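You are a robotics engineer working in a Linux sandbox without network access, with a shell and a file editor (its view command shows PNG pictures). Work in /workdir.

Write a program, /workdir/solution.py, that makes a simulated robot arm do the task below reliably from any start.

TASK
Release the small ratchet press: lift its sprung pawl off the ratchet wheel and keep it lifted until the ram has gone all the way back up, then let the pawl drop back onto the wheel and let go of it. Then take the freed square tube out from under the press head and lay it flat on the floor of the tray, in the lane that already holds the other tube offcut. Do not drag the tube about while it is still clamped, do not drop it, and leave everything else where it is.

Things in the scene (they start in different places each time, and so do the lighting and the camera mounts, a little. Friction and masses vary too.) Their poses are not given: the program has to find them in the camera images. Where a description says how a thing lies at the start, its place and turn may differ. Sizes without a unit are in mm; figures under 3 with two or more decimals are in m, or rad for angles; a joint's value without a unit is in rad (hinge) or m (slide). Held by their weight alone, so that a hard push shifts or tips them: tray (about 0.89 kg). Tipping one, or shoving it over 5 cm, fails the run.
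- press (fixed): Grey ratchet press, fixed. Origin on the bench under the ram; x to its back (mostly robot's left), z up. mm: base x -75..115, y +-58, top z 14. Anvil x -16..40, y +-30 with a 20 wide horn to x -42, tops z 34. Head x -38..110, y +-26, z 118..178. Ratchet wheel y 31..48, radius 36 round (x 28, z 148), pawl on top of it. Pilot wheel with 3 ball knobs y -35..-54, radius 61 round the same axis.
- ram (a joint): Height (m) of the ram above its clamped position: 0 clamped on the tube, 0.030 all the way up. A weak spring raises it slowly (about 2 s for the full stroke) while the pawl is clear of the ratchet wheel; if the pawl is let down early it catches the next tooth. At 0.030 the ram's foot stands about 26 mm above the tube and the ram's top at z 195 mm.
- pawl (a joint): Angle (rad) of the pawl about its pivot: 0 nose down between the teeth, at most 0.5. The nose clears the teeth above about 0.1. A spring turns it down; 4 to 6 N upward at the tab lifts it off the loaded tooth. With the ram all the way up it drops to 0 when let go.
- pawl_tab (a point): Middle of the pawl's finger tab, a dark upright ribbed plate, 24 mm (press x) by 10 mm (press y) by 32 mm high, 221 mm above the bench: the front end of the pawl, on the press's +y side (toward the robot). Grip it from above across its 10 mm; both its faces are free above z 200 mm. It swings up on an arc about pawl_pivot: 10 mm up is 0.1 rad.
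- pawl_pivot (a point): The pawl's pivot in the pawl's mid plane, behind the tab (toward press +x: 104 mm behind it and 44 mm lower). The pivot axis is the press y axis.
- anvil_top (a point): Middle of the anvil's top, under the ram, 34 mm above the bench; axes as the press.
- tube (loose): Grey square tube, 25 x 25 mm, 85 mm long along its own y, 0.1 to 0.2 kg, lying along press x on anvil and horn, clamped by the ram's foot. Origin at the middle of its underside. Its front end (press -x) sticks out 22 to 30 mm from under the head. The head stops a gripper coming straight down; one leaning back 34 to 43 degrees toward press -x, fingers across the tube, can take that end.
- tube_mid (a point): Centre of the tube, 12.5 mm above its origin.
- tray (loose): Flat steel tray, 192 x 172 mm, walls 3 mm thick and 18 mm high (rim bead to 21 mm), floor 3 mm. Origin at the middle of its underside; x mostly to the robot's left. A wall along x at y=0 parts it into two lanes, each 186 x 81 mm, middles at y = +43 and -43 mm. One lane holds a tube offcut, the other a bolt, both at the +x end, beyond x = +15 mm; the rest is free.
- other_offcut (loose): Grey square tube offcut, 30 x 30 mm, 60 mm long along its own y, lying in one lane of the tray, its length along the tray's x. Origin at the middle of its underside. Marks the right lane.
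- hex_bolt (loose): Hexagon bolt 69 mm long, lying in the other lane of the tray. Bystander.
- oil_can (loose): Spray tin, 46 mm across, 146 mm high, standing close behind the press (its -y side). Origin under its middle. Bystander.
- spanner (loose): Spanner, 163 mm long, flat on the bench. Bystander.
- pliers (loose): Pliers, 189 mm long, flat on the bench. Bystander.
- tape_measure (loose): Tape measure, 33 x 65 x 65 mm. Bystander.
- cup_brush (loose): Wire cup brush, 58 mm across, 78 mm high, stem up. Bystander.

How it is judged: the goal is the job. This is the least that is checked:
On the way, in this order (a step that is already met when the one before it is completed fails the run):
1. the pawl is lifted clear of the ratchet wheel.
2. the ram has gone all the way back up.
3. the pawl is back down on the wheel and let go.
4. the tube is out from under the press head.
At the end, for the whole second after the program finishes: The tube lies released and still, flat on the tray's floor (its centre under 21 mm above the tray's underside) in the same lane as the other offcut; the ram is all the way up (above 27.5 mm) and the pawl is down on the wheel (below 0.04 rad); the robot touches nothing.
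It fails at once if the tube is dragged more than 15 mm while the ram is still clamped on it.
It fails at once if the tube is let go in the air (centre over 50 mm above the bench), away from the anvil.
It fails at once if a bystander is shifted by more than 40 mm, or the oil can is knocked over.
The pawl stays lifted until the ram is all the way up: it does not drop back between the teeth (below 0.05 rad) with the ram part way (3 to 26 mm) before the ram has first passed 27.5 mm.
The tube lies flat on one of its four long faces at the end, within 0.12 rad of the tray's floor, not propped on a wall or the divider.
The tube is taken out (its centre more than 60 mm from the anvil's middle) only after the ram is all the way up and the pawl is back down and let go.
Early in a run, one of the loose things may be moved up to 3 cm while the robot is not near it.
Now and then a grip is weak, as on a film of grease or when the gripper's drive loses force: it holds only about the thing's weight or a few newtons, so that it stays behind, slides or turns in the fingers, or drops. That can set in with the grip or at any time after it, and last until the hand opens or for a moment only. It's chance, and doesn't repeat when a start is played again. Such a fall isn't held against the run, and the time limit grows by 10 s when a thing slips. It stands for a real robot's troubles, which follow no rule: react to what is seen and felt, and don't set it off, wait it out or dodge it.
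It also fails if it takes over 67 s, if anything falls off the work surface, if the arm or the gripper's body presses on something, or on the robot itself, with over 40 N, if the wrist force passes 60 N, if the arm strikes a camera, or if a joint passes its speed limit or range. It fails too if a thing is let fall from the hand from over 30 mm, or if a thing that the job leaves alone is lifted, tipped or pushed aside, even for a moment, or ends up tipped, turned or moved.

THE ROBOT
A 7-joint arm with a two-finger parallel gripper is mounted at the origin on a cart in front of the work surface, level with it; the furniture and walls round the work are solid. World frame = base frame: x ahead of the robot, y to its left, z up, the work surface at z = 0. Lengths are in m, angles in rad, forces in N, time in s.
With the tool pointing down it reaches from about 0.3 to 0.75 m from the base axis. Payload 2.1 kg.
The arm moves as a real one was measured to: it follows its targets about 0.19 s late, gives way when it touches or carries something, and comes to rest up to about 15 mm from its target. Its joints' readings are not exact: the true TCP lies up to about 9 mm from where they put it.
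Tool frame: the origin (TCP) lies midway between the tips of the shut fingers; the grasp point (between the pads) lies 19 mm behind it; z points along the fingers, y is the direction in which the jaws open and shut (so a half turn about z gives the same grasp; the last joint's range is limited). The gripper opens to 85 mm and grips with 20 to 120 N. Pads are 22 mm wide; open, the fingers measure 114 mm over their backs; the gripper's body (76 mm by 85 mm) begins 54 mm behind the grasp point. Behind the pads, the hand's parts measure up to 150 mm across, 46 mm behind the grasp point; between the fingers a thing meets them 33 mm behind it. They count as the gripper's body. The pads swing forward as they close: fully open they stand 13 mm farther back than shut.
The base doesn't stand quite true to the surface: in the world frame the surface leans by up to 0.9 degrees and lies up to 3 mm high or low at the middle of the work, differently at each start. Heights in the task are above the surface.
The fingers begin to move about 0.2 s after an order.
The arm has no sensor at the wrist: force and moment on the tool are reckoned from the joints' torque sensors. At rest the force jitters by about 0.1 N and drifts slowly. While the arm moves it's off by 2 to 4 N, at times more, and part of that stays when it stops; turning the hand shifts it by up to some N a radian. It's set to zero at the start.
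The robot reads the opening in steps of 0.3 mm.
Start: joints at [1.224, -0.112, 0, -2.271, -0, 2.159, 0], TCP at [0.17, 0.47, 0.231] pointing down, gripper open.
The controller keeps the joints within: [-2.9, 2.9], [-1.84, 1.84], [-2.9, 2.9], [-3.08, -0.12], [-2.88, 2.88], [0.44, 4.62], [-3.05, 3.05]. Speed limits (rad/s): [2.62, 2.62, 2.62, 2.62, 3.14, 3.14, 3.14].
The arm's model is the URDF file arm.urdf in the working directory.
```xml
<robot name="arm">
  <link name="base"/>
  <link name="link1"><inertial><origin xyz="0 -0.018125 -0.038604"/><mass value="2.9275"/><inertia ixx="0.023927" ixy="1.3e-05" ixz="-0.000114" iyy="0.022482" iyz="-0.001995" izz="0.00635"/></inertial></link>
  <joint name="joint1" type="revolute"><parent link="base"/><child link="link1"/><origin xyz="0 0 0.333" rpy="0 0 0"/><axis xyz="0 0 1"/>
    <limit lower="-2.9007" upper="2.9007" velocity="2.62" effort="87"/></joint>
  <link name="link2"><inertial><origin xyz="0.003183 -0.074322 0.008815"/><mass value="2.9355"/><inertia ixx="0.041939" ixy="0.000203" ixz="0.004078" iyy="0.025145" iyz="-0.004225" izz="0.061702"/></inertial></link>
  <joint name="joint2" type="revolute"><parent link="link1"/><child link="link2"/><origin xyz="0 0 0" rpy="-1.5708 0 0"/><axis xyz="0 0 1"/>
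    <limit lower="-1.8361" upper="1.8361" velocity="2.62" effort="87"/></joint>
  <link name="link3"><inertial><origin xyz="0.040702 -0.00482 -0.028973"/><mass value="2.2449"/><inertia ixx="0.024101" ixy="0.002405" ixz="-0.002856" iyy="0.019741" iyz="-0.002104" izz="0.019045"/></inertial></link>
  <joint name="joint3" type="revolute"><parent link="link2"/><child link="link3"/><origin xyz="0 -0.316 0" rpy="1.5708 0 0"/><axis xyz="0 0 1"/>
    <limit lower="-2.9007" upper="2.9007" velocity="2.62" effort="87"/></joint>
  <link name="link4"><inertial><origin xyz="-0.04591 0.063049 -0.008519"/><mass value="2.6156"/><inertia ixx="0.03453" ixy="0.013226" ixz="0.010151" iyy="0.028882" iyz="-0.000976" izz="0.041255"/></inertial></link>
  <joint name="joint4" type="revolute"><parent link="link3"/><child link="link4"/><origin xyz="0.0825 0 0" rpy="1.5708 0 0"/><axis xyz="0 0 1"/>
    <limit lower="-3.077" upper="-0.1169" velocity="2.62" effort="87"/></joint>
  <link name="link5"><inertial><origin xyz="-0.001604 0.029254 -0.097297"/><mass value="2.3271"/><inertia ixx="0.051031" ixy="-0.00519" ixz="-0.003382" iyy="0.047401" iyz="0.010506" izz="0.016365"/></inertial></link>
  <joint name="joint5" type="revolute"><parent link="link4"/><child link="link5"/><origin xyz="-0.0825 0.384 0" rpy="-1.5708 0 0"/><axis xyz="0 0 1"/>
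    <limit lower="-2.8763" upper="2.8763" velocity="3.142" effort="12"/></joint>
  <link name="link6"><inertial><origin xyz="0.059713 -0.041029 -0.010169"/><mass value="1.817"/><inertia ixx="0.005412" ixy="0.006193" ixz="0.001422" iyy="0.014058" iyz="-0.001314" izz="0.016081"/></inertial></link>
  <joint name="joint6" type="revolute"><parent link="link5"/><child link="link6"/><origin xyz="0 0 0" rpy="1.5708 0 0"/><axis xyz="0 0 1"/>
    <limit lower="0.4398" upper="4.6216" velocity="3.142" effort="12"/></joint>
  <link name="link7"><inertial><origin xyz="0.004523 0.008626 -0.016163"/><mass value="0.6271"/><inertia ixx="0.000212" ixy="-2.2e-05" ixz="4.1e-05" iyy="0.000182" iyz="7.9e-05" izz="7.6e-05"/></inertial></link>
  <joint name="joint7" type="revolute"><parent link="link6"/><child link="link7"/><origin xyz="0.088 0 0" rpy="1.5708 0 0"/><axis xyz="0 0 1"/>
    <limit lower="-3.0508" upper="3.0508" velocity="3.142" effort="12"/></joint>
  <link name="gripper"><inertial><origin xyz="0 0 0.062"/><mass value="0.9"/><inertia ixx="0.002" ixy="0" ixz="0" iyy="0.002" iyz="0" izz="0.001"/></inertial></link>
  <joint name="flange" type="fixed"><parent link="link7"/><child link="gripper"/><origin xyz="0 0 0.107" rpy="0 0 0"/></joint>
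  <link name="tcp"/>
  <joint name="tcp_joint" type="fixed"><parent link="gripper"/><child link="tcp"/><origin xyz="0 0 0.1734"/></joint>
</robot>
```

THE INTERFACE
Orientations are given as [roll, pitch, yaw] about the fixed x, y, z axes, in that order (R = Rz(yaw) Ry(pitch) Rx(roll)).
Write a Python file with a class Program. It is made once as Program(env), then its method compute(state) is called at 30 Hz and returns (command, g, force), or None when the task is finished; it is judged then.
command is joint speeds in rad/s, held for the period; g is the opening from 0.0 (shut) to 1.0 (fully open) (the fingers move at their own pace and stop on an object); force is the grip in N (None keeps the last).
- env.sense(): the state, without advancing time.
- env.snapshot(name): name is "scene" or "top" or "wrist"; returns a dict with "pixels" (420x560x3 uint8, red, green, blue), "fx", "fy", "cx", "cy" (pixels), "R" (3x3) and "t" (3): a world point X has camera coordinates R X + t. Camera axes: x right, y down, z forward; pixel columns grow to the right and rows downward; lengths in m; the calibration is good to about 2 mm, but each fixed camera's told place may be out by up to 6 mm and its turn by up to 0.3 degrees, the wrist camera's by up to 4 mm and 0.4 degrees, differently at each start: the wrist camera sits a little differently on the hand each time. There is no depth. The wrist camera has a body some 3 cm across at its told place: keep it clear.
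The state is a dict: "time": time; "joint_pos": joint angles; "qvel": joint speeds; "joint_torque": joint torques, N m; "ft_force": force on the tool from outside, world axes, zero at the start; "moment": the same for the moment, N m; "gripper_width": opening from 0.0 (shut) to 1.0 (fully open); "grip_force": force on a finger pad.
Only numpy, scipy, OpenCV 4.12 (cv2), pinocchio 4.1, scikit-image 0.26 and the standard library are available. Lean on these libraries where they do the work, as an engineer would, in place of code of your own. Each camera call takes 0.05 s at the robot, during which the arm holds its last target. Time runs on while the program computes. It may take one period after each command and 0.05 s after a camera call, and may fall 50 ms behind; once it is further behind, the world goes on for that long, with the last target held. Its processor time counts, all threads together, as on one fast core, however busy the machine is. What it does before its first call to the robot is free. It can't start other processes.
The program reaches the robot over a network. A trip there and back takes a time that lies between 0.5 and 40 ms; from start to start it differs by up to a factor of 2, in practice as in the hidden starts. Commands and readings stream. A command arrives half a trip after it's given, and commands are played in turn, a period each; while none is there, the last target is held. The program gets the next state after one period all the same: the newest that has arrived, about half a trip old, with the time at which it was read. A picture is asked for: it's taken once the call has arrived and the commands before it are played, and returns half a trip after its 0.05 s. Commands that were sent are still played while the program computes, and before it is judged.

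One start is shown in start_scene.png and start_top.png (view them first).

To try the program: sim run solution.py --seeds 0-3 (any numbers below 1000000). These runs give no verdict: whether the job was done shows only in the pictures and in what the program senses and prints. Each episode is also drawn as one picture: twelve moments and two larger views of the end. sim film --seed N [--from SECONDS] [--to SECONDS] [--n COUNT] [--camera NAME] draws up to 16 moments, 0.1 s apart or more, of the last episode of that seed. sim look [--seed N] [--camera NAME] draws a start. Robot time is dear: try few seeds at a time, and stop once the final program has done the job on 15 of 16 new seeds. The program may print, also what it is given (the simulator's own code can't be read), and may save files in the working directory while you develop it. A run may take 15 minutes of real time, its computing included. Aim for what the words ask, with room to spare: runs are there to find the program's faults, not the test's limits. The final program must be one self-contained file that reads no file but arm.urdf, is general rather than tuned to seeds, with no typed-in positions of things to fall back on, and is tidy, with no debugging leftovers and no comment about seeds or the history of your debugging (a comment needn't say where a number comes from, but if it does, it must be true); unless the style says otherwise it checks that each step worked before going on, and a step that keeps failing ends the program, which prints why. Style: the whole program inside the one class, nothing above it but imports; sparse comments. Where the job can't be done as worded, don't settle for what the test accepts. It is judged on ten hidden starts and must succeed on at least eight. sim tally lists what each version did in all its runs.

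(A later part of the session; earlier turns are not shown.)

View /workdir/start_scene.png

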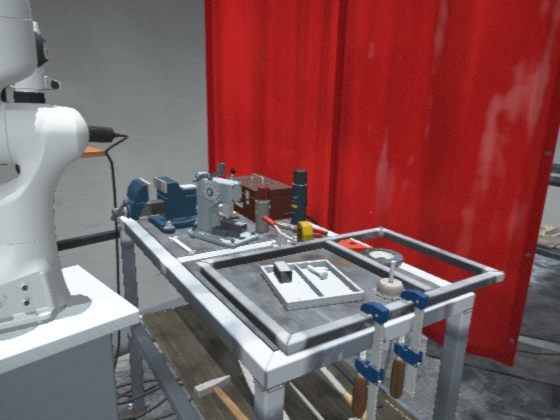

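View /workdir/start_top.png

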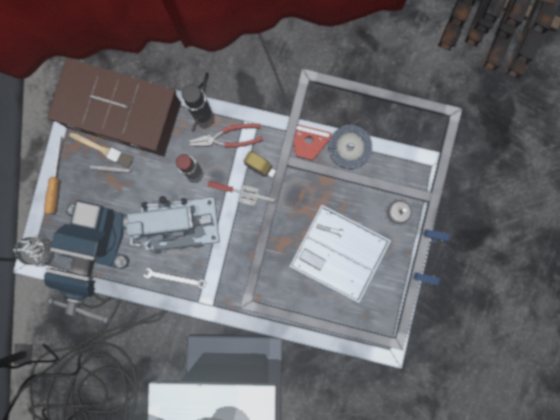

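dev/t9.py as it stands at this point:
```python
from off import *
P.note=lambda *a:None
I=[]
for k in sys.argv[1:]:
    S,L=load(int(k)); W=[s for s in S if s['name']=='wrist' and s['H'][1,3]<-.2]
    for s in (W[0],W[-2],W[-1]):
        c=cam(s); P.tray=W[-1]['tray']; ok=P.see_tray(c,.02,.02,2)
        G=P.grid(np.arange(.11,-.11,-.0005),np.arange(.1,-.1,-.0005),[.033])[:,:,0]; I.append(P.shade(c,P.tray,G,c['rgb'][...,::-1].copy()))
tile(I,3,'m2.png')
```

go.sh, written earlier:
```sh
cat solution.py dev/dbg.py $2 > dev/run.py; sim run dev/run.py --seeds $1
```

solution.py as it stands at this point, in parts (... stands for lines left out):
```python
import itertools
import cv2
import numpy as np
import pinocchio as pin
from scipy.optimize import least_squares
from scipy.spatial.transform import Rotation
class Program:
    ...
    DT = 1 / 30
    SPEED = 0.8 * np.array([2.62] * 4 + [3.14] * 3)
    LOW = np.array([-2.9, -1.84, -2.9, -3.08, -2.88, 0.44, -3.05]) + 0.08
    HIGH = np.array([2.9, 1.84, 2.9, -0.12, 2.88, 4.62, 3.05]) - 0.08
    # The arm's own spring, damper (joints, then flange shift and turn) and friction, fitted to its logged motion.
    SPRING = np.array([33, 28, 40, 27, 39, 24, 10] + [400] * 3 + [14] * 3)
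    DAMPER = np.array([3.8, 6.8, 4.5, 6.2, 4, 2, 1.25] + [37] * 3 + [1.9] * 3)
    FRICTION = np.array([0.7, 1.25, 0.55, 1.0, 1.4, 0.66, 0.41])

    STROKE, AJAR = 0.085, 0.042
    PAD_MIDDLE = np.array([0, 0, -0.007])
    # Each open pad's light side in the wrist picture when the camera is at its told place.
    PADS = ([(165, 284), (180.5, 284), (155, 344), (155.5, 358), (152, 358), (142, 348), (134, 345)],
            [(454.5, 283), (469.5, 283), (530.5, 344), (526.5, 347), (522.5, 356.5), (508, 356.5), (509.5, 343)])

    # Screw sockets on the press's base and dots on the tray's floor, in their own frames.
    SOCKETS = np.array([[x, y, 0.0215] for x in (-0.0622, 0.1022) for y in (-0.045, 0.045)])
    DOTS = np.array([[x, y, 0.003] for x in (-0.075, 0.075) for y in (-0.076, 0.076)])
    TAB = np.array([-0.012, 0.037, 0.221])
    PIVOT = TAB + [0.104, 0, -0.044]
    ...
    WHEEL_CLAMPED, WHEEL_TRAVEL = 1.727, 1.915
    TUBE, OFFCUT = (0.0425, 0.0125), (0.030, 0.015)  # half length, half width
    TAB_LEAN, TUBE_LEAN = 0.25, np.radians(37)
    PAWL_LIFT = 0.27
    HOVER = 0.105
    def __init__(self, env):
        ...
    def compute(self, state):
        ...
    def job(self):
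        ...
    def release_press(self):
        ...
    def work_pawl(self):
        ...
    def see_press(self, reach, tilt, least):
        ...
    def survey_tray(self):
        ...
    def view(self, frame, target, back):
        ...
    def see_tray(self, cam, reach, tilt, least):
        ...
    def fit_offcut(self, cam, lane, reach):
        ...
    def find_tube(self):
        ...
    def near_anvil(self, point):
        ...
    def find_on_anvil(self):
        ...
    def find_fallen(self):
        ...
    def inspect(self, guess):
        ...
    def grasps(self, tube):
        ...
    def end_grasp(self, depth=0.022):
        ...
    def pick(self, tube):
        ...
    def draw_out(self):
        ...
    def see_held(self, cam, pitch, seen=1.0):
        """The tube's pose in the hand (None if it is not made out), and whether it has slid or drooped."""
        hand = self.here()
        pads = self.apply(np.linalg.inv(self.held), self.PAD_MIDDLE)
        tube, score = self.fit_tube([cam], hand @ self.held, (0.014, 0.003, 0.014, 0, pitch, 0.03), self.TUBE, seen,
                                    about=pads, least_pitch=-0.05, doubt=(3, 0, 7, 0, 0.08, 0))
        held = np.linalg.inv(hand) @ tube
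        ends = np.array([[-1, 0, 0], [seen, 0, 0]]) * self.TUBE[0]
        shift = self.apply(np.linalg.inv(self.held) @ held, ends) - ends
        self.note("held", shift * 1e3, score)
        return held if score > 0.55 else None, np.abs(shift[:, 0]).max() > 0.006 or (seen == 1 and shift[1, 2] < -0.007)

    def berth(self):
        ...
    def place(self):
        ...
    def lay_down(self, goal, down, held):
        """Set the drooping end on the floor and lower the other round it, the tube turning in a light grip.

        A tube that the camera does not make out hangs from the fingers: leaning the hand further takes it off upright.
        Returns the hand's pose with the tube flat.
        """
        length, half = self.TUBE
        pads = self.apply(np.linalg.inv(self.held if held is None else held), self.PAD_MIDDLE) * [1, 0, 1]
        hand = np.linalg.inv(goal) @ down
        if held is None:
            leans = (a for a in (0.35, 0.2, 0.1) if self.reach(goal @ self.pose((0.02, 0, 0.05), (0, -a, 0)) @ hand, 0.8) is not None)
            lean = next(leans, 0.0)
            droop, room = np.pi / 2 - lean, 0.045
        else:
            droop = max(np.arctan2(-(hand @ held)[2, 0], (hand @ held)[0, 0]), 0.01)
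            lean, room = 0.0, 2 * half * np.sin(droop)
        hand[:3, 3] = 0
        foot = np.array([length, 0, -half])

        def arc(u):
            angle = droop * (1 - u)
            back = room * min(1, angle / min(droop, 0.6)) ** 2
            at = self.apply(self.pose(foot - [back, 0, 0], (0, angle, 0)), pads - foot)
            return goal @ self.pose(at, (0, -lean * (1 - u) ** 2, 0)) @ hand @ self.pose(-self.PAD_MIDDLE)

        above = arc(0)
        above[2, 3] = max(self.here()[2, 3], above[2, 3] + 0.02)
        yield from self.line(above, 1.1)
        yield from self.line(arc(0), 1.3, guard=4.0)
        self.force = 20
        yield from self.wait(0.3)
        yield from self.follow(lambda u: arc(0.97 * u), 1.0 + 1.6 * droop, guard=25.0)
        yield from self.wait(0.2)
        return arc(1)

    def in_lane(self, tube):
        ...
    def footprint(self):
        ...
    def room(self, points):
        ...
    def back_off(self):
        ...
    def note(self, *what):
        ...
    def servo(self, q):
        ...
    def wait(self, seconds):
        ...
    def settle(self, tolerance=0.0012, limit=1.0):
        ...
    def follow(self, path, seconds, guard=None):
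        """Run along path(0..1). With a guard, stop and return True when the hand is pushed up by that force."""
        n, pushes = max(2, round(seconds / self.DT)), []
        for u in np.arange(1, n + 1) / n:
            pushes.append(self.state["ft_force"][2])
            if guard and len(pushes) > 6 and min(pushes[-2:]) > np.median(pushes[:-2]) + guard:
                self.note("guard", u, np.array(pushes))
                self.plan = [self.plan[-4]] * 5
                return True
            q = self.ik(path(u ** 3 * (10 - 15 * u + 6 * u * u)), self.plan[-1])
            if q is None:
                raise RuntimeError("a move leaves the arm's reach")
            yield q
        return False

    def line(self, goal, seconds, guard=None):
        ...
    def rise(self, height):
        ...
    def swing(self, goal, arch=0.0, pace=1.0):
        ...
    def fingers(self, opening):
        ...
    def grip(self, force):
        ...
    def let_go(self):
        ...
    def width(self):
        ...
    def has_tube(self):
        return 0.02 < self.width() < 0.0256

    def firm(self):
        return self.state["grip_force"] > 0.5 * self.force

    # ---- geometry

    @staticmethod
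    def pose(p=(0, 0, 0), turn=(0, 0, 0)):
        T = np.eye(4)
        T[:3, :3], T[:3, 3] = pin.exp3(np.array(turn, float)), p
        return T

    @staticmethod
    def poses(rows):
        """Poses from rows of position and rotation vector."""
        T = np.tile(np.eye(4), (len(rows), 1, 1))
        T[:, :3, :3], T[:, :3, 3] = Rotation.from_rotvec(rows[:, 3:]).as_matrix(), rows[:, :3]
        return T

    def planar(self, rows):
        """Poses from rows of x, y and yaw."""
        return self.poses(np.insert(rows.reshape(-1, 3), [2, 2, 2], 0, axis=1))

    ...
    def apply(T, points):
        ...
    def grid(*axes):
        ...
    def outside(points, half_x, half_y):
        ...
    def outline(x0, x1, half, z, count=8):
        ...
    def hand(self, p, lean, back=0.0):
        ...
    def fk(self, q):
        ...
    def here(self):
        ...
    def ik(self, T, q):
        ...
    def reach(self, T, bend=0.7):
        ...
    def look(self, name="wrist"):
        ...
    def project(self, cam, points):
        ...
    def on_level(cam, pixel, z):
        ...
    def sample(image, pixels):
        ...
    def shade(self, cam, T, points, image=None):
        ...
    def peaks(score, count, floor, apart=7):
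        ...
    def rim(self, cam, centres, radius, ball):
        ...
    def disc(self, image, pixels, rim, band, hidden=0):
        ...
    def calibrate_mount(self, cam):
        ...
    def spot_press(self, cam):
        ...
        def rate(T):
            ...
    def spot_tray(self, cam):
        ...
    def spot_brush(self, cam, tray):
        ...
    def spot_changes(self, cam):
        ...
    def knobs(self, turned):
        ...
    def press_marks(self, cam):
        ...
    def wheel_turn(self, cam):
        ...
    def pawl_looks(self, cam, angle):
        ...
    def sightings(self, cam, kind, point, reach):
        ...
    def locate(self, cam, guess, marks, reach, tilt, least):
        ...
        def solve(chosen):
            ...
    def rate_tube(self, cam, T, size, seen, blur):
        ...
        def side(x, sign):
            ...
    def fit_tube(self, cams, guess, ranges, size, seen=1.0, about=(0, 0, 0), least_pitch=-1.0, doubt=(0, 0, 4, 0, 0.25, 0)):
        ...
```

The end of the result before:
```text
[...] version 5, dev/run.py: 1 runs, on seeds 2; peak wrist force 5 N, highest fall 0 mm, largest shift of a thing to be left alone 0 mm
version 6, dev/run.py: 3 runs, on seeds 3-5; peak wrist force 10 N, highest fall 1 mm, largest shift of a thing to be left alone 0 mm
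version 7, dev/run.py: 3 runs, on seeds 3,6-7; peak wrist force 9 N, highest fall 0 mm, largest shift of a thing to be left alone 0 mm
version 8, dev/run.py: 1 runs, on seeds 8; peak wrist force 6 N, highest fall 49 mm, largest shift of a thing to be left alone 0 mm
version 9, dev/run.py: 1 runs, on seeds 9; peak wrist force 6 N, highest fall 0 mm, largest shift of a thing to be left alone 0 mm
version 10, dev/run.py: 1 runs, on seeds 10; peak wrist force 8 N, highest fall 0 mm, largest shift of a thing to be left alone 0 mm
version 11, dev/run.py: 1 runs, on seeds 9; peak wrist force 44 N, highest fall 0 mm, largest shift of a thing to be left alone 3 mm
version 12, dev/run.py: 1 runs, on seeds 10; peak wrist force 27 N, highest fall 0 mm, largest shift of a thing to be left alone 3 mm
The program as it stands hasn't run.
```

```bash
cd /workdir && python3 - <<'E'
exec(open('dev/ed.py').read())
between("        yield from self.line(arc(0), 1.3, guard=4.0)","        return arc(1)","""        if (yield from self.line(arc(0), 1.4, guard=3.0)) and held is None:
            pads[0] -= np.clip((self.here() - arc(0))[2, 3], 0, 0.015)  # it has slid down too
        self.note("foot", (self.here() - arc(0))[:3, 3] * 1e3, pads, droop)
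        self.opening, self.touching = self.LIGHT_GRIP, True
        yield from self.wait(0.5)
        yield from self.follow(lambda u: arc(0.97 * u), 1.0 + 1.6 * droop, guard=15.0)
        yield from self.wait(0.2)
""")
rep("    STROKE, AJAR = 0.085, 0.042\n","    STROKE, AJAR = 0.085, 0.042\n    LIGHT_GRIP = 0.0246  # opening at which the pads press on the tube with about 10 N\n")
save()
E
bash dev/go.sh 9 dev/e2.py | tail -32; cat dev/trk.py
```

```text
    18.0 #16 anvil [[ 0.998  0.057 -0.    -0.024] [-0.057  0.998  0.    -0.   ] [-0.    -0.     1.     0.047]] 0.696
    21.4 #17 held [[ 1.207 -0.631 -0.709] [ 1.165 -0.106  1.377]] 0.681
    22.4 #18 held [[ 1.579 -0.473  0.25 ] [ 1.568 -0.654 -1.123]] 0.675
    23.5 #18 berth [-0.032 -0.045 -0.   ] 0.010 0.022
    25.5 #19 held [[ 0.57  -0.443 -0.795] [ 0.488 -0.009  2.926]] 0.635
    ease 0.02472 0.02478834894613583 6.072926893830299
    26.0 #20 held [[ 1.58  -0.308  0.498] [ 1.577 -0.206  1.245]] 0.643
    ease 0.024735999999999998 0.02478834894613583 5.5074939876794815
    26.4 #21 held [[ 1.052 -0.456 -0.386] [ 1.03  -0.235  1.539]] 0.635
    ease 0.024751999999999996 0.02478834894613583 4.771173968911171
    26.8 #22 held [[ 1.111 -0.151  2.03 ] [ 1.086 -0.5   -0.026]] 0.633
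    ease 0.024767999999999995 0.02478834894613583 3.8343219459056854
    27.2 #23 held [[ 1.383 -0.444  0.18 ] [ 1.382 -0.573 -0.197]] 0.622
    ease 0.024783999999999994 0.02478834894613583 3.2734327018260956
    27.7 #24 held [[ 0.347 -0.152  2.731] [-0.418 -0.463 -8.65 ]] 0.671
    ease 0.024799999999999992 0.02478834894613583 2.744939848780632
    28.1 #25 held [[  1.876   0.444  12.925] [-14.406   1.14  -37.1  ]] 0.536
    ease 0.02481599999999999 0.02478834894613583 2.066182605922222
    28.23 weak=True w=24.8 f=2
    28.43 weak=False w=23.0 f=63
    28.8 #26 locate 4 [3, 2, 1] [0.955 0.948 0.962] 0.429 [ 0.531 -1.824  0.29  -2.174  1.745 -0.74 ]
    28.8 #26 held [[10.95   0.99   6.778] [10.806 -1.546 11.025]] 0.469
    The tube has turned or slid in the fingers.
    31.1 #26 guard 0.786 [-2.763 -2.798 -2.65  -2.778 -2.72  -2.411 -2.259 -2.437 -2.369 -2.275 -2.418 -2.311 -2.152 -1.757 -2.343 -1.8   -2.257 -1.977 -2.319 -1.536 -1.424 -1.602 -1.818 -1.436 -1.791 -1.831 -1.603 -2.004 -1.772 -
    31.1 #26 foot [0.352 0.828 0.034] [-0.033  0.     0.008] 1.471
    36.4 #26 touch [-9.364 -1.31   0.846]
    39.3 #27 locate 4 [3, 2, 1, 0] [0.955 0.899 0.932 0.801] 3.370 [-1.262 -2.649  0.586  2.361  3.611 44.031]
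    39.3 #27 placed [[ 0.999  0.046 -0.018 -0.043] [-0.046  0.999  0.    -0.042] [ 0.018  0.     1.     0.016]] 0.631
    Done at 39.3 s.
    data/r_1799224655034.pkl
seed 9 drawn, picture: /workdir/pics/film_18_9.png
1 run
from show import *
import pinocchio as pin
np.set_printoptions(precision=1,suppress=True,linewidth=200,floatmode='fixed')
S,L=load(int(sys.argv[1]) if len(sys.argv[1])<4 else sys.argv[1]); a,b,k=map(float,sys.argv[2:5])
for i in range(3,len(L),int(k)):
    st,q,sent,H,P,op=L[i]; P3=L[i-3][4]
    if a<=st['time']<=b: print(f"{st['time']:.2f}",P[:3,3]*1e3,(H-P3)[:3,3]*1e3,pin.log3(H[:3,:3]@P3[:3,:3].T)*1e3,f"v{np.abs(st['qvel']).max():.3f}",st['ft_force'],f"w{st['gripper_width']*85:.1f} g{st['grip_force']:.0f}",(sent-q)*1e3)
```

```bash
cd /workdir && sim tally | tail -2; cd dev && cd .. && python3 dev/trk.py -1 28.8 38 4; python3 dev/t9.py -1 2>&1 | tail -3 || true
```

```bash
cd /workdir && sim film --seed 9 --from 29.5 --to 37 --n 12
```

```text
version 13, dev/run.py: 1 runs, on seeds 9; peak wrist force 6 N, highest fall 0 mm, largest shift of a thing to be left alone 3 mm
The program as it stands hasn't run.
28.80 [ 502.9 -410.6  108.5] [0.1 0.1 0.0] [ 0.1 -0.0 -0.5] v0.001 [-4.7  0.6 -2.8] w22.7 g79 [-17.2  19.2  18.2  45.2 -18.9 -30.4 -10.5]
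29.06 [ 503.0 -409.7  108.5] [ 0.1 -0.0  0.0] [-0.1 -0.1 -0.3] v0.001 [-4.7  0.6 -3.1] w22.7 g79 [-12.8  -2.8   9.3   8.5   8.8 -30.1 -15.6]
29.19 [ 503.1 -406.2  108.5] [-0.5 -0.8  0.2] [-1.9  1.3  0.9] v0.050 [-4.4  0.3 -2.9] w22.7 g79 [ -9.3  -8.0   7.1  -2.6  14.6 -28.3 -19.9]
29.32 [ 503.4 -400.0  108.5] [-2.0 -3.1  0.6] [-7.4  3.8  5.8] v0.055 [-4.5 -0.0 -2.6] w22.7 g79 [ -6.6 -12.8   6.9 -15.1  26.9 -24.4  -0.6]
29.46 [ 503.7 -392.3  108.5] [-1.9 -4.7  0.1] [-11.4   4.3   6.6] v0.135 [-4.5 -0.7 -2.6] w22.7 g79 [ -3.8 -21.2  -0.3 -24.6  35.6 -23.4 -10.3]
29.59 [ 504.0 -384.9  108.5] [ 0.1 -3.6 -1.3] [-8.1  1.1  3.9] v0.144 [-3.5 -2.0 -1.7] w22.7 g79 [ -5.4 -29.5  -2.0 -29.4  33.5 -22.3 -20.1]
29.73 [ 504.3 -379.3  108.5] [ 1.3 -3.1 -1.7] [-6.9 -0.5  2.7] v0.094 [-4.1 -0.8 -2.6] w22.7 g79 [ -5.0 -31.8  -3.0 -30.8  30.4 -19.5 -21.7]
29.86 [ 504.4 -376.5  108.5] [ 1.2 -3.1 -0.1] [-6.6 -2.5  2.9] v0.084 [-4.3 -0.5 -2.6] w22.7 g79 [ -3.5 -29.8  -1.2 -33.0  27.4   2.7  -2.6]
29.99 [ 504.4 -376.0  108.5] [ 0.8 -2.3  0.8] [-5.0 -2.6  1.4] v0.059 [-4.0 -0.7 -2.4] w22.7 g79 [ -3.3 -30.5  -1.6 -33.2  26.1   6.4  -2.3]
30.12 [ 504.4 -376.0  108.2] [ 0.4 -1.0  0.4] [-2.1 -1.3  1.3] v0.024 [-4.0 -0.6 -2.8] w22.7 g79 [ -2.9 -26.8  -2.4 -31.4  27.0   8.6 -11.0]
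30.26 [ 504.4 -376.0  106.5] [ 0.1 -0.4  0.6] [-0.6 -0.5  1.1] v0.012 [-3.7 -0.2 -2.4] w22.7 g79 [ -2.1  -8.6  -3.3 -15.6  27.4   9.5 -21.0]
30.39 [ 504.4 -376.0  102.7] [-0.5  0.2  1.9] [1.0 0.5 1.5] v0.035 [-3.7 -0.1 -2.3] w22.7 g79 [ -1.0  -2.5  -4.3 -12.8  27.5  14.2 -22.6]
30.52 [ 504.4 -376.0   96.9] [-0.7  0.5  3.2] [ 0.5 -0.2  1.4] v0.073 [-4.1 -0.4 -1.8] w22.7 g79 [ -0.6  20.5  -5.2  23.8  26.3   4.0 -18.7]
30.66 [ 504.4 -376.0   90.0] [-0.3  0.5  3.5] [-0.3 -0.5  0.9] v0.081 [-3.6  0.1 -1.5] w22.7 g79 [ -0.3  19.5  -5.8  25.9  25.4   3.5 -18.5]
30.79 [ 504.4 -376.0   82.8] [-0.3  0.4  2.6] [ 0.0 -0.2  0.5] v0.087 [-3.3  0.4 -1.4] w22.7 g79 [  0.4  19.3  -6.5  29.5  24.9   2.2 -17.7]
30.93 [ 504.4 -376.0   76.4] [-0.2  0.1  2.4] [-0.5 -0.7  0.1] v0.072 [-3.4  0.0 -2.0] w22.7 g79 [  0.9  20.1  -7.3  32.9  25.0   0.2 -17.0]
31.06 [ 504.4 -376.0   71.6] [0.1 0.1 3.0] [-0.4 -1.6 -0.4] v0.044 [-5.2  0.1  6.4] w22.7 g81 [  0.9  24.9  -4.7  35.8  10.1   0.8 -16.5]
31.19 [ 504.4 -376.0   75.0] [ 0.4 -0.0  3.0] [-0.5 -2.3 -0.7] v0.002 [-4.3  0.1  3.7] w22.7 g80 [-1.2 16.3 -0.8 33.5 -0.8 -3.6 -8.6]
31.32 [ 504.4 -376.0   75.0] [ 0.5 -0.1  3.1] [-0.8 -2.6 -0.6] v0.005 [-3.7  0.5 -0.6] w24.2 g24 [-1.5 16.1 -0.6 33.0 -0.8 -3.5 -8.7]
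31.46 [ 504.4 -376.0   75.0] [ 0.5 -0.1  3.0] [-0.7 -2.5 -0.6] v0.001 [-3.8  0.5  0.1] w24.5 g9 [-1.6 16.3 -0.5 33.0 -0.8 -3.6 -8.7]
31.59 [ 504.4 -376.9   78.0] [ 0.5 -0.1  3.0] [-0.7 -2.5 -0.6] v0.001 [-4.0  0.4  0.1] w24.5 g9 [-25.4 -45.6   7.9  48.9 -11.2 -68.4  29.8]
31.73 [ 504.4 -377.0   78.1] [ 1.1 -0.1  1.6] [-2.3 -4.3 -0.2] v0.089 [-5.3  1.6 -2.4] w24.5 g9 [ -9.1  21.5   6.5  43.6  -6.2 -30.6  12.4]
31.86 [ 504.4 -377.5   78.2] [ 2.3 -1.3  2.9] [-6.1 -7.6 -0.3] v0.019 [-4.3 -0.2 -2.6] w24.5 g9 [-12.1  17.5   9.5  43.3  -8.1 -31.5  14.4]
31.99 [ 504.4 -378.8   78.3] [1.5 0.3 0.3] [-1.4 -4.5 -0.2] v0.027 [-3.7 -0.4 -3.5] w24.5 g9 [-14.3  16.5  11.1  49.1  -9.8 -32.9  15.6]
32.12 [ 504.4 -380.9   78.6] [1.8 1.0 0.6] [-0.1 -5.6 -0.5] v0.032 [-3.4 -0.1 -3.6] w24.5 g9 [-14.6  25.7  11.5  56.8 -11.5 -33.3  15.7]
32.26 [ 504.4 -384.0   78.9] [2.2 1.5 1.2] [ 1.1 -8.1 -1.9] v0.047 [-3.8  0.8 -3.7] w24.5 g9 [-14.4  29.1  11.3  65.4 -14.4 -36.4  17.4]
32.39 [ 504.4 -388.2   79.2] [2.2 2.0 0.7] [ 2.7 -9.4 -2.5] v0.103 [-3.3  0.8 -3.8] w24.5 g9 [-15.1  33.2  11.8  73.4 -16.1 -38.7  18.8]
32.52 [ 504.5 -393.3   79.1] [2.0 2.2 0.8] [ 2.8 -9.7 -1.1] v0.149 [-3.7  0.8 -3.0] w24.5 g9 [-15.6  39.7  12.2  81.9 -16.2 -40.1  19.9]
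32.66 [ 504.5 -399.3   78.7] [2.0 2.4 1.2] [ 2.9 -9.7 -1.0] v0.187 [-4.1 -0.0 -3.1] w24.5 g9 [-15.6  45.8  12.2  91.6 -16.6 -42.2  20.5]
32.79 [ 504.6 -406.1   77.6] [2.0 2.6 1.2] [ 3.2 -9.7 -1.1] v0.233 [-3.9 -0.2 -2.5] w24.5 g9 [-15.9  52.5  12.4 102.3 -16.8 -44.8  21.1]
32.92 [ 504.6 -413.4   75.8] [1.9 2.8 1.5] [ 3.8 -9.6 -0.9] v0.289 [-3.3 -0.2 -1.9] w24.5 g9 [-15.8  60.8  12.3 113.9 -17.0 -46.3  21.6]
33.06 [ 504.7 -420.9   73.2] [2.0 3.7 3.5] [  6.7 -10.0  -0.7] v0.339 [-2.9  0.0 -0.2] w24.5 g9 [-15.6  71.8  12.5 126.6 -17.8 -45.8  21.7]
33.19 [ 504.7 -428.4   69.6] [2.2 4.5 6.1] [ 10.0 -10.6  -0.6] v0.395 [-2.7 -0.2  1.3] w24.5 g9 [-15.3  83.4  12.6 140.7 -19.0 -44.9  21.9]
33.33 [ 504.8 -435.5   65.3] [2.3 4.5 8.2] [ 10.2 -11.0  -0.5] v0.459 [-3.4 -0.3  2.4] w24.5 g10 [-14.1  95.3  12.7 158.3 -18.2 -48.1  23.8]
33.46 [ 504.8 -440.1   60.2] [2.0 2.9 9.6] [  7.1 -11.8  -1.1] v0.540 [-4.2 -1.0  3.2] w24.5 g10 [ 33.3  42.8  -8.1 120.1 -27.8  22.7 -29.9]
33.59 [ 504.8 -432.5   54.6] [ 4.2 -5.6 11.0] [ -4.8 -21.1   1.5] v0.358 [-7.5  1.3 -2.3] w24.5 g10 [   3.8 -106.1    4.0  -39.7  -13.5   62.6  -28.0]
33.73 [ 504.8 -427.0   48.9] [ 23.9 -28.8  25.1] [-77.8 -73.7  -0.7] v0.452 [-2.4 -2.3 -0.7] w24.8 g10 [  -5.4  -45.3   10.4 -174.6   -8.1   43.9  -28.0]
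33.86 [ 504.8 -423.5   43.4] [ 12.3 -13.9  26.2] [-31.5 -35.3   2.6] v1.234 [-3.6 -0.3  2.2] w24.8 g9 [ -1.7 -55.4   6.1 -75.9 -11.8  35.4 -13.0]
33.99 [ 504.8 -421.5   38.4] [-3.8  3.9 -5.0] [18.9  8.6 -1.6] v0.443 [-6.4  1.0 -5.3] w24.8 g9 [ -3.3 -48.1   6.8 -28.1 -11.1  16.2 -12.8]
34.12 [ 504.8 -420.6   34.1] [ 0.7 -0.1 -1.0] [ 2.6 -3.5 -2.6] v0.144 [-3.8 -0.8 -3.7] w24.8 g9 [ -7.2  15.0   9.8  -4.0  -8.1  18.3 -17.7]
34.26 [ 504.8 -420.4   30.5] [ 3.3 -2.0  8.1] [-4.3 -9.6 -1.5] v0.055 [-2.9 -0.2 -1.5] w24.8 g9 [ -8.2   2.2  11.1  -2.1 -10.2  13.2 -14.9]
34.39 [ 504.8 -420.5   27.9] [0.7 0.5 0.7] [ 3.4 -2.3 -3.2] v0.090 [-3.9 -0.9 -1.3] w24.8 g9 [ -7.5   8.4  10.4  35.3 -11.4  -3.2  -8.5]
34.52 [ 504.8 -420.7   26.1] [0.7 0.6 1.5] [ 3.7 -2.7 -2.6] v0.042 [-3.7  0.3 -2.7] w24.8 g9 [ -8.4  22.5  11.6  37.2 -10.8   1.3  -8.1]
34.66 [ 504.8 -420.9   25.1] [ 1.6 -0.4  3.1] [ 0.1 -5.1 -3.8] v0.022 [-3.2  0.2 -1.9] w24.8 g9 [ -8.8  17.1  10.8  38.3 -11.2 -13.2  -8.4]
34.79 [ 504.8 -420.9   24.7] [1.3 0.0 2.9] [ 1.2 -4.2 -3.8] v0.005 [-3.2  0.4 -0.5] w24.8 g9 [ -9.1  18.8  11.1  38.1 -11.0 -10.7  -9.6]
34.92 [ 504.8 -420.9   24.6] [1.3 0.0 3.2] [ 1.1 -4.3 -3.8] v0.003 [-3.1  0.5 -0.7] w24.8 g9 [ -9.0  18.0  11.1  37.5 -11.1 -10.2  -9.5]
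35.06 [ 504.8 -420.9   24.6] [1.3 0.0 3.3] [ 1.1 -4.3 -3.8] v0.002 [-3.0  0.5 -0.8] w24.8 g9 [ -8.9  18.0  11.1  37.3 -11.1  -9.9  -9.6]
35.19 [ 504.8 -421.0   24.6] [1.3 0.1 3.3] [ 1.1 -4.3 -3.8] v0.002 [-3.1  0.5 -1.2] w24.8 g9 [ -8.9  18.3  11.2  37.5 -11.1  -9.4  -9.8]
35.33 [ 504.8 -421.0   24.3] [1.3 0.1 3.3] [ 1.1 -4.3 -3.8] v0.001 [-3.2  0.4 -1.2] w24.8 g9 [ -9.2  20.1  11.5  38.0 -11.1  -5.4 -10.6]
35.46 [ 504.8 -421.1   23.5] [1.3 0.1 3.7] [ 1.2 -4.2 -3.8] v0.003 [-3.0  0.1 -0.8] w24.8 g9 [ -9.4  22.7  12.0  39.4 -11.1  -1.8 -11.5]
35.59 [ 504.8 -421.2   22.1] [1.3 0.3 4.5] [ 1.3 -4.1 -3.8] v0.005 [-2.9 -0.3 -0.1] w24.8 g9 [ -9.9  25.3  12.5  41.6 -11.1  -0.4 -12.2]
35.73 [ 504.9 -421.4   20.4] [1.2 0.5 5.1] [ 1.9 -4.0 -3.4] v0.024 [-3.1 -0.2 -0.4] w24.8 g9 [-10.4  25.0  12.9  42.0 -11.3  -0.0 -11.8]
35.86 [ 504.9 -421.6   18.8] [1.0 0.8 5.0] [ 2.8 -3.5 -2.9] v0.032 [-3.6 -0.6 -0.3] w24.8 g9 [-10.8  23.5  13.3  41.2 -11.5   0.3 -11.5]
35.99 [ 504.9 -421.7   17.4] [1.1 0.9 5.0] [ 3.0 -3.4 -2.9] v0.026 [-4.2 -0.2 -0.4] w24.8 g9 [-11.1  22.3  13.6  39.9 -11.5   0.3 -11.3]
36.12 [ 504.9 -421.8   16.6] [1.1 0.9 5.0] [ 3.0 -3.3 -2.9] v0.018 [-3.7 -0.8  0.6] w24.8 g9 [-11.2  21.1  13.7  38.2 -11.6   0.7 -11.4]
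36.26 [ 504.9 -421.8   16.3] [1.2 0.9 5.6] [ 2.8 -3.5 -2.9] v0.002 [-3.9  0.4  0.3] w24.8 g9 [-11.0  21.8  13.7  38.0 -11.6   1.1 -11.6]
36.39 [ 504.9 -421.8   16.3] [1.2 0.9 5.8] [ 2.8 -3.5 -2.9] v0.002 [-3.8  0.8  1.1] w24.8 g9 [-11.3  21.6  13.8  37.9 -11.5   1.1 -11.8]
36.52 [ 504.9 -421.8   16.3] [1.2 0.9 5.8] [ 2.8 -3.5 -2.9] v0.001 [-3.9  0.6  1.2] w24.8 g9 [-11.2  21.6  13.7  37.8 -11.5   1.1 -11.7]
36.66 [ 504.9 -421.8   16.3] [1.2 0.9 5.8] [ 2.8 -3.5 -2.9] v0.001 [-3.9  0.6  1.3] w24.8 g9 [-11.3  21.6  13.8  37.8 -11.5   1.1 -11.7]
36.79 [ 504.9 -421.8   16.3] [1.2 0.8 4.2] [ 2.1 -3.9 -3.3] v0.026 [-3.6  0.1 -1.3] w41.1 g0 [-11.0  16.8  13.5  37.8 -11.8  -5.8  -8.5]
36.92 [ 504.9 -421.8   16.3] [0.9 1.1 2.7] [ 3.1 -3.1 -3.2] v0.003 [-3.2  0.3 -1.4] w42.0 g0 [-11.7  18.9  13.4  41.5 -11.6 -14.8  -6.1]
37.06 [ 504.9 -421.8   17.3] [1.3 0.7 3.2] [ 2.0 -4.0 -3.2] v0.012 [-3.2  0.6 -0.9] w42.0 g0 [-11.9  -6.1  13.7  19.6 -17.0 -27.6  10.3]
37.19 [ 504.8 -421.6   26.2] [1.5 0.4 1.2] [ 1.4 -4.6 -3.2] v0.011 [-3.3  0.2 -1.1] w42.0 g0 [-13.3 -53.7  15.4 -35.8 -22.5 -24.3  14.3]
37.33 [ 504.8 -421.3   43.7] [ 1.9 -0.1 -4.5] [ 0.8 -6.1 -0.5] v0.126 [-3.6  0.9 -2.1] w42.0 g0 [-15.4 -59.9  17.2 -42.7 -25.7 -27.2  18.5]
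37.46 [ 504.7 -421.0   63.4] [ 2.0 -1.1 -6.0] [-1.3 -5.4  2.9] v0.257 [-3.7 -0.0 -1.8] w42.0 g0 [-16.3 -40.4  18.3 -36.4 -23.4 -21.2  18.0]
37.59 [ 504.7 -420.7   77.1] [ 1.4 -1.4 -4.3] [-1.8 -2.9  1.6] v0.230 [-3.6  0.6 -1.2] w42.0 g0 [-14.2 -20.8  15.5 -28.1 -12.7 -13.2  13.7]
37.73 [ 504.6 -420.7   81.2] [ 0.5 -0.7 -3.0] [-0.4 -1.2  0.7] v0.104 [-3.4  0.9 -1.4] w42.0 g0 [-11.9 -17.6  13.2 -26.0 -13.4  -8.4  11.8]
37.86 [ 504.6 -421.0   81.9] [ 0.0 -0.1 -2.1] [ 0.6 -0.3  0.9] v0.020 [-2.7  0.2 -1.7] w42.0 g0 [ -6.2 -46.5  12.5 -49.7 -28.0  15.6  16.5]
37.99 [ 504.6 -423.6   87.0] [-0.3  0.5 -2.1] [4.1 0.2 0.9] v0.069 [-2.4 -0.2 -2.7] w42.0 g0 [ -0.4 -79.4   9.8 -85.6 -37.9  33.0  18.8]
```

```text
picture: /workdir/pics/part_1_9.png
```

View /workdir/pics/part_1_9.png

View /workdir/m2.png

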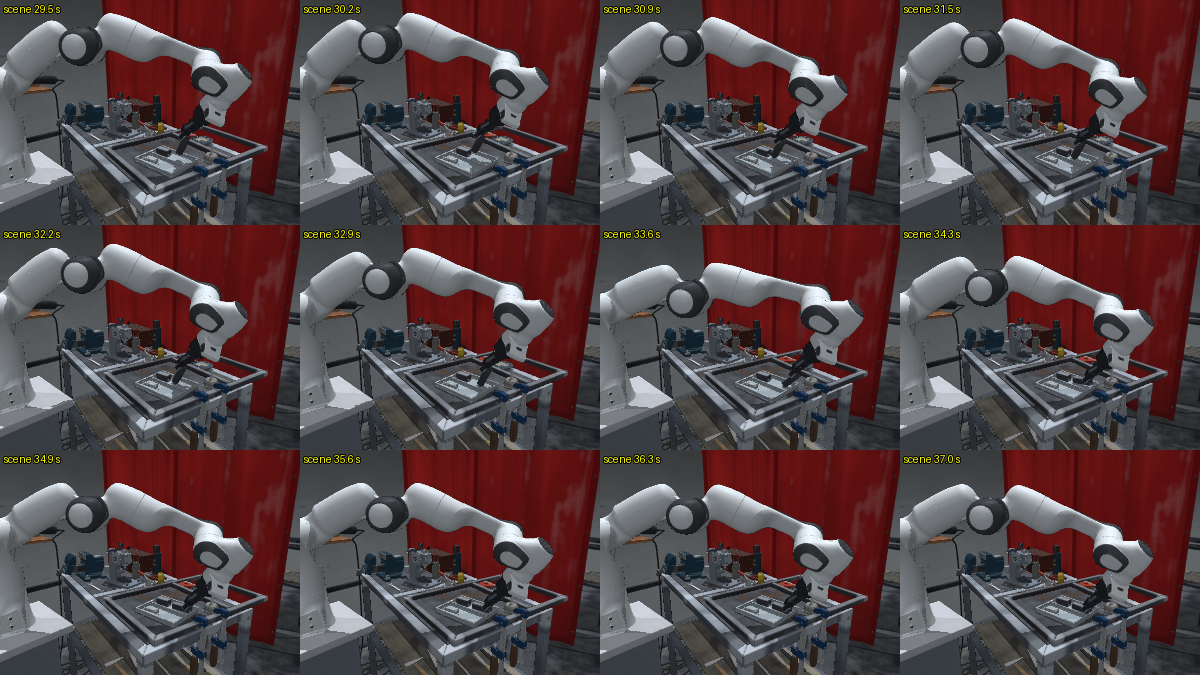

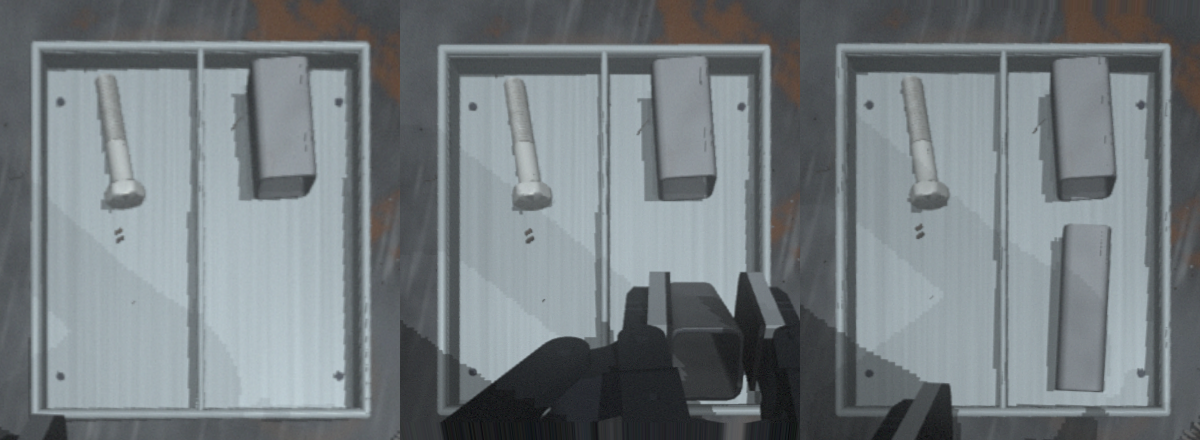

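```bash
cd /workdir && python3 - <<'E'
exec(open('dev/ed.py').read())
rep("back = room * min(1, angle / min(droop, 0.6)) ** 2","back = room * self.ease(min(1, angle / min(droop, 0.85)))")
rep("""        yield from self.wait(0.5)
        yield from self.follow(lambda u: arc(0.97 * u), 1.0 + 1.6 * droop, guard=15.0)""","""        yield from self.line(arc(0), 0.6)
        yield from self.follow(lambda u: arc(0.97 * u), 1.2 + 2.6 * droop, guard=15.0)""")
rep("path(u ** 3 * (10 - 15 * u + 6 * u * u))","path(self.ease(u))")
rep("""    @staticmethod
    def pose(""","""    @staticmethod
    def ease(u):
        return u ** 3 * (10 - 15 * u + 6 * u * u)

    @staticmethod
    def pose(""")
rep("held if score > 0.55 else None","held if score > 0.52 else None")
save()
E
bash dev/go.sh 9 dev/e2.py | tail -12;  python3 dev/trk.py -1 31 39 6 | cut -c1-130; sim tally | tail -2
```

```text
    28.8 #26 locate 4 [3, 2, 1] [0.958 0.949 0.96 ] 0.431 [ 0.617 -1.781  0.164 -2.72   1.742 -1.332]
    28.8 #26 held [[ 9.537  1.116  8.71 ] [ 9.393 -1.432 12.957]] 0.470
    The tube has turned or slid in the fingers.
    31.0 #26 guard 0.738 [-2.616 -2.787 -2.978 -2.831 -2.779 -2.578 -2.459 -2.36  -2.224 -2.273 -2.252 -2.23  -2.205 -2.212 -1.762 -2.206 -2.254 -1.925 -2.15  -1.816 -1.717 -1.613 -1.644 -1.93  -1.803 -1.784 -2.083 -1.54  -1.656 1
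    31.0 #26 foot [0.326 1.245 0.044] [-0.036  0.     0.008] 1.471
    38.0 #26 touch [-11.578  -2.442   2.398]
    41.0 #27 locate 4 [3, 2, 1, 0] [0.961 0.958 0.937 0.876] 0.455 [-0.79   1.141  0.588  1.939  2.54   3.89 ]
    41.0 #27 placed [[ 1.     0.009 -0.012 -0.045] [-0.009  1.     0.    -0.049] [ 0.012  0.     1.     0.016]] 0.610
    Done at 41.0 s.
    data/r_1799224955871.pkl
seed 9 drawn, picture: /workdir/pics/film_19_9.png
1 run
31.02 [ 504.4 -376.0   77.8] [0.4 0.0 6.0] [-0.2 -2.5 -0.6] v0.005 [-3.5  0.6  0.3] w22.5 g79 [-7.3 15.3  9.7 32.7 -6.3 -2.9 -2.6]
31.22 [ 504.4 -376.4   78.9] [0.6 0.0 2.7] [-0.7 -3.0 -0.5] v0.004 [-3.4  0.5 -1.6] w24.2 g23 [-12.3  16.6  13.4  42.7  -7.6 -28.0
31.42 [ 504.3 -377.0   80.5] [0.7 0.5 1.1] [-0.8 -3.2 -0.5] v0.002 [-4.0  0.6 -2.1] w24.5 g8 [-14.1  17.1  15.0  43.7  -8.0 -29.5 
31.62 [ 504.3 -377.1   80.7] [0.9 0.6 0.5] [-1.4 -3.7 -0.5] v0.003 [-4.2  0.7 -2.1] w24.5 g8 [-14.4  17.1  15.3  43.1  -8.1 -29.9 
31.82 [ 504.3 -377.2   80.7] [1.0 0.6 0.6] [-1.6 -3.9 -0.5] v0.000 [-4.1  0.6 -2.4] w24.5 g8 [-14.9  17.8  15.7  44.3  -8.7 -30.2 
32.02 [ 504.3 -377.9   80.8] [1.1 0.8 0.6] [-1.3 -4.1 -0.5] v0.004 [-3.8  0.7 -2.8] w24.5 g8 [-16.1  19.6  16.5  47.2  -9.5 -31.0 
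32.22 [ 504.3 -379.2   81.0] [1.5 1.2 0.8] [-0.9 -5.3 -0.6] v0.020 [-4.0  0.8 -2.8] w24.5 g8 [-16.7  21.1  16.7  50.5 -10.9 -32.3 
32.42 [ 504.4 -381.5   81.3] [1.9 1.4 0.8] [ 0.2 -7.1 -1.7] v0.038 [-3.8  0.8 -2.8] w24.5 g8 [-16.3  23.3  16.6  54.7 -13.0 -33.5 
32.62 [ 504.4 -384.9   81.6] [2.4 1.9 1.1] [ 2.3 -9.5 -2.3] v0.062 [-4.3  0.7 -2.8] w24.5 g8 [-16.7  26.0  16.7  59.5 -15.3 -34.5 
32.82 [ 504.4 -389.3   81.8] [2.2 2.0 1.0] [  2.4 -10.0  -1.2] v0.088 [-4.0  0.2 -2.4] w24.5 g8 [-16.7  29.4  16.8  65.1 -15.4 -35
33.02 [ 504.4 -394.7   81.7] [2.2 2.1 1.1] [  2.7 -10.0  -1.3] v0.116 [-3.4 -0.1 -2.9] w24.5 g8 [-17.2  33.3  16.9  71.5 -15.8 -37
33.22 [ 504.5 -401.1   81.1] [2.2 2.3 1.2] [ 2.9 -9.9 -1.2] v0.149 [-3.1 -1.0 -3.0] w24.5 g8 [-16.9  37.9  16.9  78.7 -16.1 -38.8 
33.42 [ 504.5 -408.2   79.8] [2.1 2.3 1.3] [ 3.1 -9.9 -1.2] v0.183 [-3.8 -0.3 -4.0] w24.5 g8 [-17.0  43.0  17.0  86.7 -16.1 -40.5 
33.62 [ 504.6 -415.8   77.8] [2.1 2.9 2.1] [  5.0 -10.0  -1.1] v0.225 [-3.4  0.3 -1.8] w24.5 g8 [-16.9  50.5  17.1  95.7 -16.7 -40
33.82 [ 504.6 -423.6   74.8] [2.2 3.4 4.4] [  7.2 -10.5  -1.0] v0.263 [-3.4  0.6  0.4] w24.5 g8 [-16.7  59.0  17.1 105.7 -17.6 -39
34.02 [ 504.7 -431.1   70.9] [2.4 4.2 7.4] [ 10.4 -11.2  -0.8] v0.308 [-4.6  0.6  2.4] w24.5 g9 [-15.2  61.4  16.9 105.9 -18.8 -35
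34.22 [ 504.7 -435.9   66.2] [2.3 2.7 9.9] [  8.6 -12.4  -1.4] v0.252 [-4.4 -0.2  4.2] w24.5 g9 [ -4.8  34.6  12.2  52.4 -18.8   4
34.42 [ 504.7 -436.3   60.8] [ 2.3  0.4 13.1] [  5.4 -13.4  -2.3] v0.009 [-3.7 -1.9  7.7] w24.5 g9 [ -0.5  -8.8   7.4 -36.6 -16.3 
34.62 [ 504.7 -433.3   55.0] [ 2.9 -2.2 17.2] [  6.1 -14.7  -5.4] v0.175 [-3.5 -2.9 10.1] w24.8 g10 [  4.5 -47.9   5.9 -96.3 -18.2
34.82 [ 504.7 -429.0   49.1] [ 3.0 -2.5  8.7] [  3.0 -12.0  -8.3] v0.353 [-2.4 -1.7  1.0] w24.5 g9 [ -3.4 -52.2   7.1 -75.0 -14.5 
35.02 [ 504.7 -425.4   43.4] [ 2.9 -0.1  4.2] [ 6.5 -8.1 -5.1] v0.190 [-1.9 -0.9 -0.2] w24.5 g9 [ -1.3 -33.5   6.6 -56.0 -13.7  31
35.22 [ 504.7 -423.1   38.2] [ 2.6 -1.4  6.0] [ 4.7 -9.5 -6.8] v0.138 [-3.3 -1.5  0.6] w24.5 g9 [ -2.9 -24.7   7.0 -37.3 -13.5  23
35.42 [ 504.7 -422.3   33.8] [2.8 0.2 4.0] [ 5.9 -8.0 -5.7] v0.054 [-4.3 -0.9 -0.7] w24.5 g9 [ -4.5  -2.3   7.8  -6.5 -12.9  16.4 
35.62 [ 504.8 -422.4   30.2] [ 2.6 -0.1  5.4] [ 5.0 -8.5 -6.3] v0.030 [-3.8 -0.9 -0.1] w24.5 g9 [ -4.2   4.2   7.9   2.3 -12.9  14
35.82 [ 504.8 -422.8   27.6] [2.3 0.4 5.4] [ 5.5 -8.1 -6.2] v0.024 [-4.1 -0.9 -0.1] w24.5 g9 [ -4.5  20.4   7.8  37.3 -13.8   1.6 
36.02 [ 504.8 -423.2   25.9] [2.0 1.0 4.9] [ 6.1 -7.5 -6.3] v0.012 [-4.3 -0.6 -0.7] w24.5 g9 [ -4.9  21.4   8.1  39.4 -13.9   0.5 
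36.22 [ 504.8 -423.5   24.9] [1.9 1.3 5.0] [ 6.1 -7.0 -6.4] v0.014 [-4.0 -0.1 -0.3] w24.5 g9 [ -5.3  20.1   8.3  38.1 -13.7   0.2 
36.42 [ 504.8 -423.6   24.6] [1.9 1.3 4.9] [ 6.0 -6.9 -6.1] v0.006 [-4.4 -0.2  0.1] w24.5 g9 [ -5.3  19.0   8.4  36.7 -13.6   0.5 
36.62 [ 504.8 -423.6   24.6] [1.9 1.3 4.9] [ 5.9 -6.9 -6.0] v0.002 [-4.6 -0.3  0.4] w24.5 g9 [ -5.3  19.1   8.3  36.5 -13.5   0.6 
36.82 [ 504.8 -423.6   24.6] [1.9 1.3 4.9] [ 5.9 -6.9 -6.0] v0.001 [-4.5 -0.2  0.3] w24.5 g9 [ -5.3  19.1   8.4  36.6 -13.6   0.6 
37.02 [ 504.8 -423.6   24.1] [1.9 1.3 5.0] [ 5.9 -6.9 -6.0] v0.002 [-4.4 -0.0  0.3] w24.5 g9 [ -5.6  22.1   8.5  39.1 -13.4   1.0 
37.22 [ 504.8 -423.8   22.4] [1.9 1.4 5.2] [ 6.1 -6.8 -5.8] v0.018 [-4.5 -0.3  0.3] w24.5 g9 [ -6.0  24.0   8.9  41.6 -13.6   1.0 
37.42 [ 504.8 -424.1   19.9] [2.0 1.5 5.3] [ 6.0 -6.8 -5.7] v0.031 [-4.0  0.1  0.4] w24.5 g9 [ -6.8  24.2   9.5  42.4 -13.6   0.5 
37.62 [ 504.8 -424.4   17.6] [2.0 1.6 5.2] [ 5.9 -6.6 -5.5] v0.030 [-3.6 -0.2  0.1] w24.5 g9 [ -7.4  22.4  10.1  40.7 -13.6   0.4 
37.82 [ 504.8 -424.6   16.3] [2.3 1.5 6.6] [ 5.4 -7.0 -5.5] v0.001 [-4.0  0.9  2.9] w24.5 g9 [ -8.0  23.7  10.5  40.0 -13.5   1.4 
38.02 [ 504.8 -424.6   16.1] [2.3 1.6 7.3] [ 5.4 -7.1 -5.5] v0.001 [-4.2  0.9  3.0] w24.5 g9 [ -8.0  23.2  10.5  39.2 -13.6   1.6 
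38.22 [ 504.8 -424.6   16.1] [2.3 1.6 7.3] [ 5.4 -7.1 -5.5] v0.001 [-4.2  1.2  3.1] w24.5 g9 [ -8.0  23.2  10.5  39.1 -13.6   1.6 
38.42 [ 504.8 -424.6   16.1] [2.1 1.3 5.8] [ 4.3 -6.7 -5.3] v0.038 [-3.8  0.3 -0.4] w36.7 g0 [ -8.1  16.8  10.2  37.9 -13.1  -5.1 
38.62 [ 504.8 -424.6   16.1] [1.6 1.7 2.9] [ 5.7 -5.6 -5.0] v0.010 [-3.2 -0.0 -1.2] w42.0 g0 [ -8.6  19.7   9.9  43.5 -12.9 -21.3 
38.82 [ 504.8 -424.5   22.9] [2.1 0.8 2.6] [ 3.2 -6.8 -4.6] v0.024 [-3.5  0.1 -1.5] w42.0 g0 [ -9.0 -48.4  10.9 -33.4 -24.3 -22.4 
version 14, dev/run.py: 1 runs, on seeds 9; peak wrist force 13 N, highest fall 0 mm, largest shift of a thing to be left alone 0 mm
The program as it stands hasn't run.
```

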